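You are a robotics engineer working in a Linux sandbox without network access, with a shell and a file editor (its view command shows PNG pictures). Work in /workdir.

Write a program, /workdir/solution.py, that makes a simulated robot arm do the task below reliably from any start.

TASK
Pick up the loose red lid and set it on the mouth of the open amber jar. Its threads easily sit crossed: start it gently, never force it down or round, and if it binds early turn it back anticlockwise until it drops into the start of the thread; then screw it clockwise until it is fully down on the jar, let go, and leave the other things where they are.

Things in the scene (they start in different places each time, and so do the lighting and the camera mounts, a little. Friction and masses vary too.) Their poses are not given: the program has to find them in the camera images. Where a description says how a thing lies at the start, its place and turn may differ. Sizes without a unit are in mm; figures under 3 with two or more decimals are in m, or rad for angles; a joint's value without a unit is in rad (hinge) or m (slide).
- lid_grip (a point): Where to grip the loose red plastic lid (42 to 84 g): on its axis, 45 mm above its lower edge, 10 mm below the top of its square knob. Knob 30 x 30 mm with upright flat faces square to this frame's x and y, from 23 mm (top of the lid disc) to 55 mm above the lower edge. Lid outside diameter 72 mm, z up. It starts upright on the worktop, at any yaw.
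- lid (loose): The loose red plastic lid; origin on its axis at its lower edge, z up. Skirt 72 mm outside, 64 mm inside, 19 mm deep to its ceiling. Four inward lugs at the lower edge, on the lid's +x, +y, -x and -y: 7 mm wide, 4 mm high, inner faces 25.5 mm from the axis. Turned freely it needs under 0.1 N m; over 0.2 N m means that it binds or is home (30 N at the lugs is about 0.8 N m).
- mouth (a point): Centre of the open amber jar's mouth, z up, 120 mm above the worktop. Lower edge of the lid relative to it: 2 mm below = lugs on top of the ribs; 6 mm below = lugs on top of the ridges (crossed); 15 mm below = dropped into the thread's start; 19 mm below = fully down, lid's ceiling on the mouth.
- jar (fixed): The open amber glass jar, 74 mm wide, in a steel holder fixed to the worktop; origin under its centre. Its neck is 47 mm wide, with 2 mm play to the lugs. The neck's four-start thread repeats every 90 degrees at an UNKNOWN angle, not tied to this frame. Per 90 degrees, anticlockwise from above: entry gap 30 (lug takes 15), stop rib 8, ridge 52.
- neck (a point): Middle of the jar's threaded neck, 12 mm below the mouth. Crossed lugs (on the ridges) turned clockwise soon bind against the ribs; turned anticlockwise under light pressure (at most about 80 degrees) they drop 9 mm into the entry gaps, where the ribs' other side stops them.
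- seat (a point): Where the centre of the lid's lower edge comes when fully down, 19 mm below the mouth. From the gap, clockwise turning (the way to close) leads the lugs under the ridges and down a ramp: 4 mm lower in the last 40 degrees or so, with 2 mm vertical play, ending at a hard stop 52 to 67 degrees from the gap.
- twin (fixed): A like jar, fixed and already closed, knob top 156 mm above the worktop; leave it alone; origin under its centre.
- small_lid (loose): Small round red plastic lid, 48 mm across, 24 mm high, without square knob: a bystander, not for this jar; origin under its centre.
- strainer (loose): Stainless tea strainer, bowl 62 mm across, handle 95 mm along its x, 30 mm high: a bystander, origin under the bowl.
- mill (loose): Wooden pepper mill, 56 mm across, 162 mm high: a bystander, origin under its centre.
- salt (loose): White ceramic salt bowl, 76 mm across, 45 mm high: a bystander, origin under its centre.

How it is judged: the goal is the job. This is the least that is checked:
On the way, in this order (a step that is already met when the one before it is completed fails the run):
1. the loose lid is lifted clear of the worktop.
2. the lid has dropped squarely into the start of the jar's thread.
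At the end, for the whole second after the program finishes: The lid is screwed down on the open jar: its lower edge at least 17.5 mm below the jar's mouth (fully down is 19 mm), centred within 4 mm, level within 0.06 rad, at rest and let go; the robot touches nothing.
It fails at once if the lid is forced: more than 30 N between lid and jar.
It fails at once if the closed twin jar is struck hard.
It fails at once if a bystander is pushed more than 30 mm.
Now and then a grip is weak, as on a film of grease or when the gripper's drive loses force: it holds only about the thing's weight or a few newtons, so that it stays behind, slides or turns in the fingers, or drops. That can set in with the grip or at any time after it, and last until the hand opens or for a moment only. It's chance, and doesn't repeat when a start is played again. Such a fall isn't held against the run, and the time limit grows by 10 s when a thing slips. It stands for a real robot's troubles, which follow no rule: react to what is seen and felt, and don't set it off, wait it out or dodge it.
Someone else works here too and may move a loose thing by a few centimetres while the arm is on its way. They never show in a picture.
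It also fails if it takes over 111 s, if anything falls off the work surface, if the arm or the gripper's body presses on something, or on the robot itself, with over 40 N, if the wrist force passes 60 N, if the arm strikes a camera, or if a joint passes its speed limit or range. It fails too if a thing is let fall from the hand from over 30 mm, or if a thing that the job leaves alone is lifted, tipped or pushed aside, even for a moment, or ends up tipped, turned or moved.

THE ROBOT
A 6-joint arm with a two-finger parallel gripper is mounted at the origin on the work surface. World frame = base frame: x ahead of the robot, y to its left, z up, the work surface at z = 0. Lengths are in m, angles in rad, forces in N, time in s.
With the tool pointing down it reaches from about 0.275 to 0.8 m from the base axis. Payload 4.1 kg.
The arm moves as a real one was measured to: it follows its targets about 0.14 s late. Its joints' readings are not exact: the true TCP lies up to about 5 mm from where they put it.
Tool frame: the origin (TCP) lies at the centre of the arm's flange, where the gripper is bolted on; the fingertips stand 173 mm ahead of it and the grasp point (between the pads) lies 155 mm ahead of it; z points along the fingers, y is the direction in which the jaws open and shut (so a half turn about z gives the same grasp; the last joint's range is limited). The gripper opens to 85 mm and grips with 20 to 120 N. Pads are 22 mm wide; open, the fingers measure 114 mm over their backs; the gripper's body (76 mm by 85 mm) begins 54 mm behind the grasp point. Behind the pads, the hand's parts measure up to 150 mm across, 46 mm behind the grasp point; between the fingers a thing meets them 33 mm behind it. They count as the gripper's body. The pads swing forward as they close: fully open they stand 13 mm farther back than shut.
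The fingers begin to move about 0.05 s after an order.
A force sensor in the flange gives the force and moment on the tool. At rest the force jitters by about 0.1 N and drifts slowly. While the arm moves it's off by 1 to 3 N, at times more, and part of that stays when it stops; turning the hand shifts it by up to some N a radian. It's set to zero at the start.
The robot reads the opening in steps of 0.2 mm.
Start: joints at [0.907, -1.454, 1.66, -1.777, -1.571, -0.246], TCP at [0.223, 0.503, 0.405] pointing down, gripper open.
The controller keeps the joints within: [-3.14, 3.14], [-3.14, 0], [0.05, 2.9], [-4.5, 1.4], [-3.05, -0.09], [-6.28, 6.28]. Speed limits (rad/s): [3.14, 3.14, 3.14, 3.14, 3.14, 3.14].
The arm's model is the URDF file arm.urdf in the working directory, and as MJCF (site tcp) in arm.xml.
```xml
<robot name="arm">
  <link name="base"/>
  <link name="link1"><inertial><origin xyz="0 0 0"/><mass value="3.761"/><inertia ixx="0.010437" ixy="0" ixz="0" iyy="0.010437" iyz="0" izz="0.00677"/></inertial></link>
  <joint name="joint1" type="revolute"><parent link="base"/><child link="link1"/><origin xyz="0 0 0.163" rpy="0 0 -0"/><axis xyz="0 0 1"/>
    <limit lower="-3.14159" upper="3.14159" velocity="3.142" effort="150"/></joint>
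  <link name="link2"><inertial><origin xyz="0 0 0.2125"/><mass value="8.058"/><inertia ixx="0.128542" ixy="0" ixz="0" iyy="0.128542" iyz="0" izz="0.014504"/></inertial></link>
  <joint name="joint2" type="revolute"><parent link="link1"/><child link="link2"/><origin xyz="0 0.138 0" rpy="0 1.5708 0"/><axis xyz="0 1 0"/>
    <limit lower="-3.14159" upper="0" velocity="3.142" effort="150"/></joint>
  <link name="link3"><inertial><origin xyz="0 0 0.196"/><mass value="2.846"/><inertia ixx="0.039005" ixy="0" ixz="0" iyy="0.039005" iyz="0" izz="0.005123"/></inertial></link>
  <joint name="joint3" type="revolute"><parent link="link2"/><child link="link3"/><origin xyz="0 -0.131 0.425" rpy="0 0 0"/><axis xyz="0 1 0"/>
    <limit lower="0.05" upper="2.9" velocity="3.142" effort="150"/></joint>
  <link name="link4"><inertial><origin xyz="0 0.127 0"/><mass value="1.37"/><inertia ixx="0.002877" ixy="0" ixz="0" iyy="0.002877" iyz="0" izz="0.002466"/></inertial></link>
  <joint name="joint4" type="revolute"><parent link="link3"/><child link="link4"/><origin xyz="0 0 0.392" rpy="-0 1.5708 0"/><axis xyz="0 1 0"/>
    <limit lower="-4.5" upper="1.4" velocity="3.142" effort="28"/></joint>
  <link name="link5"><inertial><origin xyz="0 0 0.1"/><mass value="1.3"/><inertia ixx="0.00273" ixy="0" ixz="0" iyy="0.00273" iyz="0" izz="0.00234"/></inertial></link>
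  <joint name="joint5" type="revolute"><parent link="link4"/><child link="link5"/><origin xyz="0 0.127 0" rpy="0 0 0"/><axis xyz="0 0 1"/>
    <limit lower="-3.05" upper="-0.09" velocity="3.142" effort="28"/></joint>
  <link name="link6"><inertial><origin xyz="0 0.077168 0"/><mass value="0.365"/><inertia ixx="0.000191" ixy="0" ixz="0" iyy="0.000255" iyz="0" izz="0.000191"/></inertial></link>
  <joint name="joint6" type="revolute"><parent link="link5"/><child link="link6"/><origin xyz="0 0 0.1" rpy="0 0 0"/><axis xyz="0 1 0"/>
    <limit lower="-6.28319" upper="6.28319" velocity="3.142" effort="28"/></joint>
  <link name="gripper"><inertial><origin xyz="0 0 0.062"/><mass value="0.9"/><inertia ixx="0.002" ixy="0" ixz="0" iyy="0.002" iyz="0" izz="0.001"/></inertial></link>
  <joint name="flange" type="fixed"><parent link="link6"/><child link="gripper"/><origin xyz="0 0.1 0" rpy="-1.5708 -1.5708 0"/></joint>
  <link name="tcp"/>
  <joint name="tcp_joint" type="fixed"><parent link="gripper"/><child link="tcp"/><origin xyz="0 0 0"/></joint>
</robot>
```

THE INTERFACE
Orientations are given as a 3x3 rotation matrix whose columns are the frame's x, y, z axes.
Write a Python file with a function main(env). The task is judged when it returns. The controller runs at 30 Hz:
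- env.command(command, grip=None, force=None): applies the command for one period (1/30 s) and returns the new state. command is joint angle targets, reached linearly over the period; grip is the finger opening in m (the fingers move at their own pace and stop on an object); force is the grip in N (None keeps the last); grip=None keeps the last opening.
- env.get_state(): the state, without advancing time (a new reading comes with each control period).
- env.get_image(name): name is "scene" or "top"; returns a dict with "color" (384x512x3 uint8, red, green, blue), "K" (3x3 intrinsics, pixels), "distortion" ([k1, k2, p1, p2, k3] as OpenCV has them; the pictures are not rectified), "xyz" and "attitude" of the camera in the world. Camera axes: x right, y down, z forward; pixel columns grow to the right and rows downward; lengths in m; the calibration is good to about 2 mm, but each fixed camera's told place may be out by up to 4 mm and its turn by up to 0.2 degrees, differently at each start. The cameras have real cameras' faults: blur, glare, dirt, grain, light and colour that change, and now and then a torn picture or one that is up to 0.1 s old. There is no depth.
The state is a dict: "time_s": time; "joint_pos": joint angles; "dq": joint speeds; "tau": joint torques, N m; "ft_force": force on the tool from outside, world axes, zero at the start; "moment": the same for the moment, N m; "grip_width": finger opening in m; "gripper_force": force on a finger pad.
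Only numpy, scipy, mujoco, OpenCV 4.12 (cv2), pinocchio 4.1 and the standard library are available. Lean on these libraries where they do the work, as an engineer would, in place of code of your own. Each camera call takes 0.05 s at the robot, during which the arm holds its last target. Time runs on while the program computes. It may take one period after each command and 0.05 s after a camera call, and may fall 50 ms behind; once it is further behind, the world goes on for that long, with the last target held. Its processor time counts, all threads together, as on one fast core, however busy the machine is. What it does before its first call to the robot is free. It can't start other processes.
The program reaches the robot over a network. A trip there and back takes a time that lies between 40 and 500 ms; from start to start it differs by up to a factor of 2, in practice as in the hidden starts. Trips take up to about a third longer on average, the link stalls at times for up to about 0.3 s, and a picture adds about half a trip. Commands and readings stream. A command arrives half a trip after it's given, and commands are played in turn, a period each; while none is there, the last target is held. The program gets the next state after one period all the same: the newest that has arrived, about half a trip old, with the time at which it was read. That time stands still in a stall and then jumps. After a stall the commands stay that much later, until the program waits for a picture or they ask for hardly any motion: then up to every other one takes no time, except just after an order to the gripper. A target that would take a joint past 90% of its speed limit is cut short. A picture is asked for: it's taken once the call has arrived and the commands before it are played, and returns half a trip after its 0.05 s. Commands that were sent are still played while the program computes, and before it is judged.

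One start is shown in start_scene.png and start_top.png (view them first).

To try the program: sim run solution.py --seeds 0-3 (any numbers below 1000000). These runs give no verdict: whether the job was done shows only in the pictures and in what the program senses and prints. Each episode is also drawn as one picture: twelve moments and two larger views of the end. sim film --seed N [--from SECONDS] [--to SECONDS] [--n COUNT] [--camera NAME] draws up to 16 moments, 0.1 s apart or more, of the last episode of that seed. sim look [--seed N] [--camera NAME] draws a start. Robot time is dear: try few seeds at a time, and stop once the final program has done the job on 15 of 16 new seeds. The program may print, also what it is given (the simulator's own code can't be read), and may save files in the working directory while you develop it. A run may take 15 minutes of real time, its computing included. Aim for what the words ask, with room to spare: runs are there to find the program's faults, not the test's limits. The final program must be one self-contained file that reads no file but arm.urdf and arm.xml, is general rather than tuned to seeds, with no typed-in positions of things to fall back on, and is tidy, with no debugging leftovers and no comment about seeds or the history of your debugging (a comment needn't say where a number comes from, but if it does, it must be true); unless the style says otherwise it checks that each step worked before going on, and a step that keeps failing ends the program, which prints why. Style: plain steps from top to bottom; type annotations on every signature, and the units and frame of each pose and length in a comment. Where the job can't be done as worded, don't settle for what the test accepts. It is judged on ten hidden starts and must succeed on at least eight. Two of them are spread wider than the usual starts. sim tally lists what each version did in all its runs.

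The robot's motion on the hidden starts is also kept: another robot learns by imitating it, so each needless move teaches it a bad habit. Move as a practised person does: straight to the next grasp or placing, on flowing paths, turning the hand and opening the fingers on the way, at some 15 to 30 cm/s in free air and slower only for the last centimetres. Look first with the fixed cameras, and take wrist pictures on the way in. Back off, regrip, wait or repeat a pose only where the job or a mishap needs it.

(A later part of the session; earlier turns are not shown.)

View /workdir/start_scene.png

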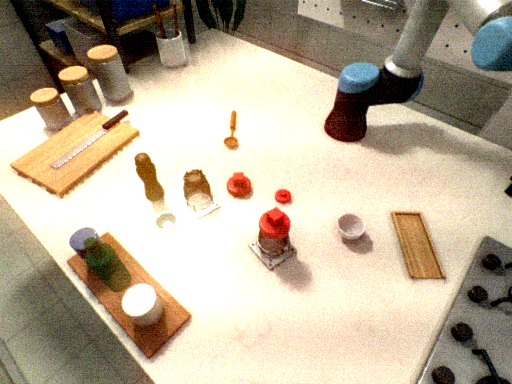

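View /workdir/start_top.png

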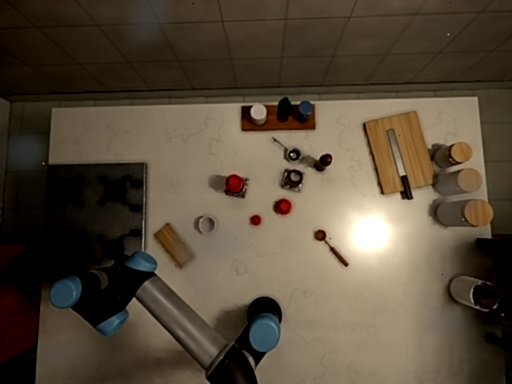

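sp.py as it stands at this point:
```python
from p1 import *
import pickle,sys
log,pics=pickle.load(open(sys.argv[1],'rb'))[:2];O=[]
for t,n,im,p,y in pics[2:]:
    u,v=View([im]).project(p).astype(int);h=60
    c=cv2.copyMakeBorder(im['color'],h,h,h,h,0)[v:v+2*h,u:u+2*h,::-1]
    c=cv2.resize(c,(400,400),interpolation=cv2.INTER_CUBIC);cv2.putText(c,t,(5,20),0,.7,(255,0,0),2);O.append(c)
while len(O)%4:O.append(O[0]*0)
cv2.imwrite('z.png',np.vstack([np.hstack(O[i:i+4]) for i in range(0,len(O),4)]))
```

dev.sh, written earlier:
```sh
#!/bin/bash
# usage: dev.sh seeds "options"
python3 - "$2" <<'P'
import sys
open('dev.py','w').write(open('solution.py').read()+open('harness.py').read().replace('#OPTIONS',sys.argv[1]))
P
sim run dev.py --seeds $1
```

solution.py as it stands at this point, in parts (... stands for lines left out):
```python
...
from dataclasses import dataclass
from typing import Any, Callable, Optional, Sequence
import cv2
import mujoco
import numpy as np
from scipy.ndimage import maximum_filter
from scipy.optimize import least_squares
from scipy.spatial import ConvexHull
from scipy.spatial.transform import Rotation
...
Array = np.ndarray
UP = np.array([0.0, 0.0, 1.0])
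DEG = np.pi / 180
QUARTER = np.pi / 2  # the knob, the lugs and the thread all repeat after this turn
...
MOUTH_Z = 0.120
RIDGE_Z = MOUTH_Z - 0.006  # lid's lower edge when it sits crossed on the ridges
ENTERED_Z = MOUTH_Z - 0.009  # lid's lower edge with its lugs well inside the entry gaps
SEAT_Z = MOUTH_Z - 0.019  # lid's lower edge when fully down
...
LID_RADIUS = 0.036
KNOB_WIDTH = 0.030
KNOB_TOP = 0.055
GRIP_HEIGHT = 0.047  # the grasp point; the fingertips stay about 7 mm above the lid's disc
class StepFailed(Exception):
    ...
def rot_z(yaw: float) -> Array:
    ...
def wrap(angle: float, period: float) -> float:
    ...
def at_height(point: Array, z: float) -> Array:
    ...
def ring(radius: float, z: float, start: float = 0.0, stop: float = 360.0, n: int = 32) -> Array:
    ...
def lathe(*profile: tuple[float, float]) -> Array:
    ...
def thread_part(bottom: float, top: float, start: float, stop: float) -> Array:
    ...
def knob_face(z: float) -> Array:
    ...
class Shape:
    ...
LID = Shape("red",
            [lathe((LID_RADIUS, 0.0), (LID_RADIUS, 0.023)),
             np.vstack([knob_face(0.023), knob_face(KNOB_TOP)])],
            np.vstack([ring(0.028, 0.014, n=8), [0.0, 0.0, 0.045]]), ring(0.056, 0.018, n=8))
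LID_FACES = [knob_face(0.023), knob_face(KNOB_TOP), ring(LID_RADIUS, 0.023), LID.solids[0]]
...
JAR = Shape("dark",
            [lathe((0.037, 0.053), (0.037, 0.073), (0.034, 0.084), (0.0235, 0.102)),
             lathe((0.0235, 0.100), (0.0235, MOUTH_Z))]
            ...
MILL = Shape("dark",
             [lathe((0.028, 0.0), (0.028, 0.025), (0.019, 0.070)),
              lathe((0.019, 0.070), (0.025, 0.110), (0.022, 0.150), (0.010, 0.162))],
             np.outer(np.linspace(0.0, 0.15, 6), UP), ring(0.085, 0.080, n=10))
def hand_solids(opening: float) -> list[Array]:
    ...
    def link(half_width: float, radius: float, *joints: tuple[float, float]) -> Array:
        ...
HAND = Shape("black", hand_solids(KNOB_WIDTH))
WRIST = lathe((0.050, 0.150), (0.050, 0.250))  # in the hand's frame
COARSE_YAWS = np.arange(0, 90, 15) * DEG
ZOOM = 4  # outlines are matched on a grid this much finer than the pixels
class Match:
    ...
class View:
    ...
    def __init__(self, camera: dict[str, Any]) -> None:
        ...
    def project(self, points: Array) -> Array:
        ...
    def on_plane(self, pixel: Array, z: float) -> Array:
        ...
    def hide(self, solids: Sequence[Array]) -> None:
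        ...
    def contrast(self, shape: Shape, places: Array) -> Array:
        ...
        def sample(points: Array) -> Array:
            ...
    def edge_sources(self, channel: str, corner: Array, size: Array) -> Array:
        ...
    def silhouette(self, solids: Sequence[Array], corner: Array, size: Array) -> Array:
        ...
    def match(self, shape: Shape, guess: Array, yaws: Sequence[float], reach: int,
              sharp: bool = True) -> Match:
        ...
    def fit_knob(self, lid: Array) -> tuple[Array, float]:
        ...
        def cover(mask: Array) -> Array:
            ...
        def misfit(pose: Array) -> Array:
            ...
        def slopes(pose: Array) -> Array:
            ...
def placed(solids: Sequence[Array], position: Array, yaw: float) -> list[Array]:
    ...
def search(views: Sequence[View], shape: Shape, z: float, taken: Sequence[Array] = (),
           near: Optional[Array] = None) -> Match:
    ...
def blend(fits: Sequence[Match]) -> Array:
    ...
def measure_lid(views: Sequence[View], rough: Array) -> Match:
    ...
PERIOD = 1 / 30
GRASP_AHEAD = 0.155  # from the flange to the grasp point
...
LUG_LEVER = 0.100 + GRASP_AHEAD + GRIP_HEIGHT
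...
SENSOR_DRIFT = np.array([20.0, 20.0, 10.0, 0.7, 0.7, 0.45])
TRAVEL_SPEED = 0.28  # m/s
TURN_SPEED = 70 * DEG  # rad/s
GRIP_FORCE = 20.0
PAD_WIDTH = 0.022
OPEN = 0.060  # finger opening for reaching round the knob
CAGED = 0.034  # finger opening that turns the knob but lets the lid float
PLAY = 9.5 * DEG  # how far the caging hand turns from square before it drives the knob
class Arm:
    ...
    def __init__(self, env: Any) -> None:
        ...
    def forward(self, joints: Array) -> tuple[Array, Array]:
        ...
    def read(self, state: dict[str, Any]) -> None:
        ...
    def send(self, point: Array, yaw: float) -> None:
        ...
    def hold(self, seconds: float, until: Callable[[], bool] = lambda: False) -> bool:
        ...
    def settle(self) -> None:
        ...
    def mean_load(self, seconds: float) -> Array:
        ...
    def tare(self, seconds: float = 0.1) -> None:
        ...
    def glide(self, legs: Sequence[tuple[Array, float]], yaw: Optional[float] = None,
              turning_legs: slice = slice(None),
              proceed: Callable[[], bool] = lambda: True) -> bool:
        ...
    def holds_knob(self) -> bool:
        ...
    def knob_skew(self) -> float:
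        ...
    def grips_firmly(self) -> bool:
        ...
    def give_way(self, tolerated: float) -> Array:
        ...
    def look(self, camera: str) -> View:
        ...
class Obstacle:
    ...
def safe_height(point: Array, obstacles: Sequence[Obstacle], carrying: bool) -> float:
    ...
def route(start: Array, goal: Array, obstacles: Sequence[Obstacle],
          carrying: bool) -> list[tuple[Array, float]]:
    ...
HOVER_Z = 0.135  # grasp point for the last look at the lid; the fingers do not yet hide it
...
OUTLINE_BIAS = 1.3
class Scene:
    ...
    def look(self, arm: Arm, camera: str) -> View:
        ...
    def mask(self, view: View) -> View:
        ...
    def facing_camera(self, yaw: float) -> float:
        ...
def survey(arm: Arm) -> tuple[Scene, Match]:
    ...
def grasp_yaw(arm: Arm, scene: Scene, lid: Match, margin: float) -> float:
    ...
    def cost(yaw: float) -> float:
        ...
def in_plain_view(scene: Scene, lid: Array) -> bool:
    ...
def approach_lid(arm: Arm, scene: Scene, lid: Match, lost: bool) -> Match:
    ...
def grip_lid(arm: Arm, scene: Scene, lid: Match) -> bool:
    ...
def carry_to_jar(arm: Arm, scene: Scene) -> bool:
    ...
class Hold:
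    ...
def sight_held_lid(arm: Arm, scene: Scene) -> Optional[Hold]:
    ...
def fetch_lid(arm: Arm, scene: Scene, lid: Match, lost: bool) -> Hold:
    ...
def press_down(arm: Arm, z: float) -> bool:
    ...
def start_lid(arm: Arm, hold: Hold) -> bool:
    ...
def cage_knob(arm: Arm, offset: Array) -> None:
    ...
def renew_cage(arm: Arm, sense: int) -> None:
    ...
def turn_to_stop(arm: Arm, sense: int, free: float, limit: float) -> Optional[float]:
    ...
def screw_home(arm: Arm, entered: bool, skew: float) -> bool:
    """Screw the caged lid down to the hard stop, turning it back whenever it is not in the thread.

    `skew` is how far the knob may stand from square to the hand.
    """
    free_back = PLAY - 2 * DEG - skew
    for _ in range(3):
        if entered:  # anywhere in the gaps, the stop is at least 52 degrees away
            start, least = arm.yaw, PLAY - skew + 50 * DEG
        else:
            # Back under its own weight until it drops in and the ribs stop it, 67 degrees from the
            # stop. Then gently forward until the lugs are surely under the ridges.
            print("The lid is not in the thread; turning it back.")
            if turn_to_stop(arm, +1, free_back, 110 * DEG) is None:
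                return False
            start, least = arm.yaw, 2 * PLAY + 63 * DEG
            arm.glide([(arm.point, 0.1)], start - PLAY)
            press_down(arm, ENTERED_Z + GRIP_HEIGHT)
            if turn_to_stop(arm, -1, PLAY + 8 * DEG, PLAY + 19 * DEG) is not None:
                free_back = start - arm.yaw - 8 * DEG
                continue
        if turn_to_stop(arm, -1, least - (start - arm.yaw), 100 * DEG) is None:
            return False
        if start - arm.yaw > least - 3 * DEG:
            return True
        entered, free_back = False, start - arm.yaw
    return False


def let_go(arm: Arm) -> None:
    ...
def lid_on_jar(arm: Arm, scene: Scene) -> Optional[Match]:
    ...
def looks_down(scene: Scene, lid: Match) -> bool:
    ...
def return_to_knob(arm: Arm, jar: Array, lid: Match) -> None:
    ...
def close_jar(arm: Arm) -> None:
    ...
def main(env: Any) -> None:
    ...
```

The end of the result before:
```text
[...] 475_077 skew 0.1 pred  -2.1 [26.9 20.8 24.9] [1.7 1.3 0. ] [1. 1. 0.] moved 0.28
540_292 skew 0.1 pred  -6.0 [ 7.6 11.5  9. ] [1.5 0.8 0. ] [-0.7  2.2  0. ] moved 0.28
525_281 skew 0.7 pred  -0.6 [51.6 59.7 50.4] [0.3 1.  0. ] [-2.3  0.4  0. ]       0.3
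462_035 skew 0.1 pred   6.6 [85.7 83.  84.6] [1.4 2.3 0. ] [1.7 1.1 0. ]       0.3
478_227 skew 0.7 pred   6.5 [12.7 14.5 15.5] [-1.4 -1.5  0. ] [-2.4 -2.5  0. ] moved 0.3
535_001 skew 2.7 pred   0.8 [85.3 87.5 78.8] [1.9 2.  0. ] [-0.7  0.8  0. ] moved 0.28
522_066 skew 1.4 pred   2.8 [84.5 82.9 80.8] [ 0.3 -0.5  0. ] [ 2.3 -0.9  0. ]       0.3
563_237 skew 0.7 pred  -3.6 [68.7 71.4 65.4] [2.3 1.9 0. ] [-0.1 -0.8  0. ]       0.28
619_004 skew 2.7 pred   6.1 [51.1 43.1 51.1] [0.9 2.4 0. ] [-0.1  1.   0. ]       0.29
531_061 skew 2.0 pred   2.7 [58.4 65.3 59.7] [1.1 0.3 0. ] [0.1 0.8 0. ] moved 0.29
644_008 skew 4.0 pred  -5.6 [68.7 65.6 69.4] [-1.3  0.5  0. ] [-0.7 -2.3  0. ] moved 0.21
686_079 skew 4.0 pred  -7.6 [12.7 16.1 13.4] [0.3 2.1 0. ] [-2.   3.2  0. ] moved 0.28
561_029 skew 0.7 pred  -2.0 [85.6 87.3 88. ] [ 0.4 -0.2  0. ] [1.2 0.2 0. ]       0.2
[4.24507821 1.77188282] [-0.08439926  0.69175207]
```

```bash
cd /workdir; sed -i 's/entered, free_back = False, start - arm.yaw$/entered, free_back = False, start - arm.yaw - 8 * DEG/' solution.py
f(){ ./dev.sh $1 "$2" | grep -v -E "drawn|^1 run|printed:"; }
f 17 "YAW=20;DROP=('carry_to_jar',1,20)"; f 18 "AIM=(0,5);DISTRUST=1";  f 20 "DROP=('carry_to_jar',35,8);AIM=(4,-3)"; f 21 "DROP=('start_lid',14,10)"
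```

```text
seed 17: ran (35.08 s, 0.17 s of it while the program computed)
  peaks (forces smoothed over 0.04 s; joint_speed as a share of its limit): {'wrist_N': 14.17, 'joint_speed': 0.39}
      0.0 survey: jar[654.2 196.5   0. ] gap72.5 twinM([588.5   5.4 101. ] 0 s5.1) mill[ 0.65 -0.26 -0.  ] err[-3.3  0.2  0. ] M([ 413.4 -160.3    0. ] -12 s14.7)
      3.6 approach_lid: M([ 413.4 -160.3    0. ] -12 s14.7)
      5.4 grip_lid: True
      6.8 carry_to_jar: False
    The lid slipped out of the fingers; picking it up again.
      7.8 approach_lid: M([ 413.7 -159.9    0. ] -13 s15.4)
     10.5 grip_lid: True
     12.8 carry_to_jar: True
     12.9 sight_held_lid: Hold(offset=([ 0.0012, -0.0004, -0.    ]), slid=0.0, jar=([0.654, 0.199, 0.   ]))
     15.8 press_down: False |Fz 4.4 Fl 0.6 Mz 0.03 z-1.7
    The lid touched the neck off centre; moving it over.
     18.8 press_down: False |Fz 3.7 Fl 0.3 Mz 0.03 z-1.6
    The lid touched the neck off centre; moving it over.
     21.8 press_down: False |Fz 3.9 Fl 0.6 Mz 0.05 z-1.6
    The lugs stand on the ribs; trying a little further clockwise.
     25.0 press_down: False |Fz 3.1 Fl 0.2 Mz 0.02 z-2.0
     26.8 press_down: True |Fz 1.5 Fl 1.5 Mz 0.05 z-8.3
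     26.8 start_lid: True |Fz 15.2 Fl 3.0 Mz 0.05 z-8.3
     32.4 turn_to_stop: (1.3102356838793514) |Fz 2.0 Fl 1.6 Mz 0.26 z-8.9
      0.0 lid_on_jar: M([654.5 195.9  97. ] 82 s4.8)
    The lid is screwed down.
seed 18: ran (54.08 s, 0.17 s of it while the program computed)
  peaks (forces smoothed over 0.04 s; joint_speed as a share of its limit): {'wrist_N': 9.4, 'joint_speed': 0.47}; upsets: ['lid was moved 35 mm at 4.0 s']
      0.0 survey: jar[686.2 -79.7   0. ] gap37.5 twinM([626.4 145.3 101. ] 0 s4.3) mill[ 0.66 -0.28 -0.  ] err[-3.8 -3.2  0. ] M([ 558.  -262.3    0. ] 14 s14.1)
      4.3 approach_lid: M([ 587.3 -246.9   -0. ] 13 s11.2)
      6.4 grip_lid: True
      8.4 carry_to_jar: True
      8.6 sight_held_lid: Hold(offset=([ 0.0007, -0.001 ,  0.    ]), slid=0.0, jar=([ 0.6845, -0.0763,  0.    ]))
     11.3 press_down: False |Fz 4.3 Fl 0.8 Mz 0.02 z-2.3
    The lid touched the neck off centre; moving it over.
     14.3 press_down: False |Fz 3.5 Fl 0.3 Mz 0.02 z-2.2
     15.2 press_down: False |Fz 3.9 Fl 3.3 Mz 0.01 z-3.6
    The lid touched the neck off centre; moving it over.
     19.5 press_down: True |Fz 1.2 Fl 0.2 Mz 0.02 z-8.4
     19.5 start_lid: True |Fz 10.2 Fl 3.3 Mz 0.08 z-8.4
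     23.8 turn_to_stop: (1.2014890956893416) |Fz 1.7 Fl 1.5 Mz 0.24 z-8.7
      0.0 lid_on_jar: M([687.1 -80.2 102.6] 72 s3.8)
    The lid is not down on the jar; going back to it.
     27.8 press_down: True |Fz 0.4 Fl 0.1 Mz 0.02 z-5.4
    The lid is not in the thread; turning it back.
     43.5 turn_to_stop: (1.312622588372762) |Fz 3.2 Fl 2.5 Mz 0.24 z-5.7
     44.9 press_down: True |Fz 1.9 Fl 0.3 Mz 0.02 z-8.5
     48.3 turn_to_stop: None |Fz 0.7 Fl 0.1 Mz 0.02 z-9.0
     51.5 turn_to_stop: (0.8648678248494446) |Fz 2.2 Fl 1.8 Mz 0.23 z-8.6
      0.0 lid_on_jar: M([686.4 -79.8 103.3] 70 s3.7)
    The lid is screwed down.
seed 20: ran (27.97 s, 0.13 s of it while the program computed)
  peaks (forces smoothed over 0.04 s; joint_speed as a share of its limit): {'wrist_N': 9.21, 'joint_speed': 0.39}; upsets: ['lid was moved 26 mm at 3.6 s']
      0.0 survey: jar[511.6 -15.4   0. ] gap10.5 twinM([497.6 219.8 101. ] 45 s4.1) mill[ 0.67 -0.29 -0.  ] err[-0.6 -2.   0. ] M([ 570.6 -319.2    0. ] 21 s11.9)
      4.5 approach_lid: M([ 548.9 -302.9   -0. ] 21 s11.6)
      6.4 grip_lid: True
      8.5 carry_to_jar: False
    The lid slipped out of the fingers; picking it up again.
      9.5 approach_lid: M([ 501.8 -129.8    0. ] -9 s10.0)
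     11.9 grip_lid: True
     13.2 carry_to_jar: True
     13.4 sight_held_lid: Hold(offset=([-0.0006,  0.0036,  0.    ]), slid=0.0, jar=([ 0.5164, -0.0171,  0.    ]))
     16.2 press_down: False |Fz 3.8 Fl 0.9 Mz 0.02 z-2.0
    The lid touched the neck off centre; moving it over.
     21.0 press_down: True |Fz 1.3 Fl 0.5 Mz 0.02 z-8.3
     21.0 start_lid: True |Fz 10.0 Fl 2.4 Mz 0.05 z-8.3
     25.3 turn_to_stop: (1.1676668824419603) |Fz 4.1 Fl 2.5 Mz 0.26 z-8.7
      0.0 lid_on_jar: M([511.6 -15.4 100. ] 44 s2.9)
    The lid is screwed down.
seed 21: ran (46.62 s, 0.15 s of it while the program computed)
  peaks (forces smoothed over 0.04 s; joint_speed as a share of its limit): {'wrist_N': 6.87, 'joint_speed': 0.31}
      0.0 survey: jar[587.2 301.7   0. ] gap-1.5 twinM([573.9 108.2 101. ] 75 s4.0) mill[ 0.69 -0.26 -0.  ] err[1.7 2.4 0. ] M([ 564.4 -131.6   -0. ] 24 s11.5)
      3.8 approach_lid: M([ 564.4 -131.6   -0. ] 24 s11.5)
      5.9 grip_lid: True
      8.3 carry_to_jar: True
      8.5 sight_held_lid: Hold(offset=([-0.    , -0.0005, -0.    ]), slid=0.0, jar=([0.5845, 0.3065, 0.    ]))
     12.9 press_down: True |Fz 1.0 Fl 0.1 Mz 0.02 z-8.4
     12.9 start_lid: False |Fz 1.7 Fl 0.4 Mz 0.03 z-8.4
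      0.0 lid_on_jar: None
    The lid is not down on the jar; going back to it.
     16.4 approach_lid: M([420.2 132.2   0. ] 16 s10.7)
     20.0 grip_lid: False
    The fingers did not close firmly on the knob; trying again.
     23.6 approach_lid: M([407.2 129.6   0. ] 6 s10.2)
     26.3 grip_lid: True
     27.9 carry_to_jar: True
     28.1 sight_held_lid: None
    The lid slipped out of the fingers; picking it up again.
     30.3 approach_lid: M([511.2 346.2   0. ] 28 s10.1)
     33.5 grip_lid: False
    The fingers did not close firmly on the knob; trying again.
     36.0 approach_lid: M([461.2  60.7   0. ] 41 s6.0)
     39.6 grip_lid: False
    The fingers did not close firmly on the knob; trying again.
     40.8 approach_lid: M([492.7 344.4   0. ] -30 s10.1)
     44.9 grip_lid: False
    The fingers did not close firmly on the knob; trying again.
    Stopped: the lid could not be picked up and carried.
```

```bash
cd /workdir; sim film --seed 21 --from 8.8 --to 11 --n 8; python3 sp.py $(ls data/run*587_301*)
```

View /workdir/z.png

```text
picture: /workdir/pics/part_1_21.png
```

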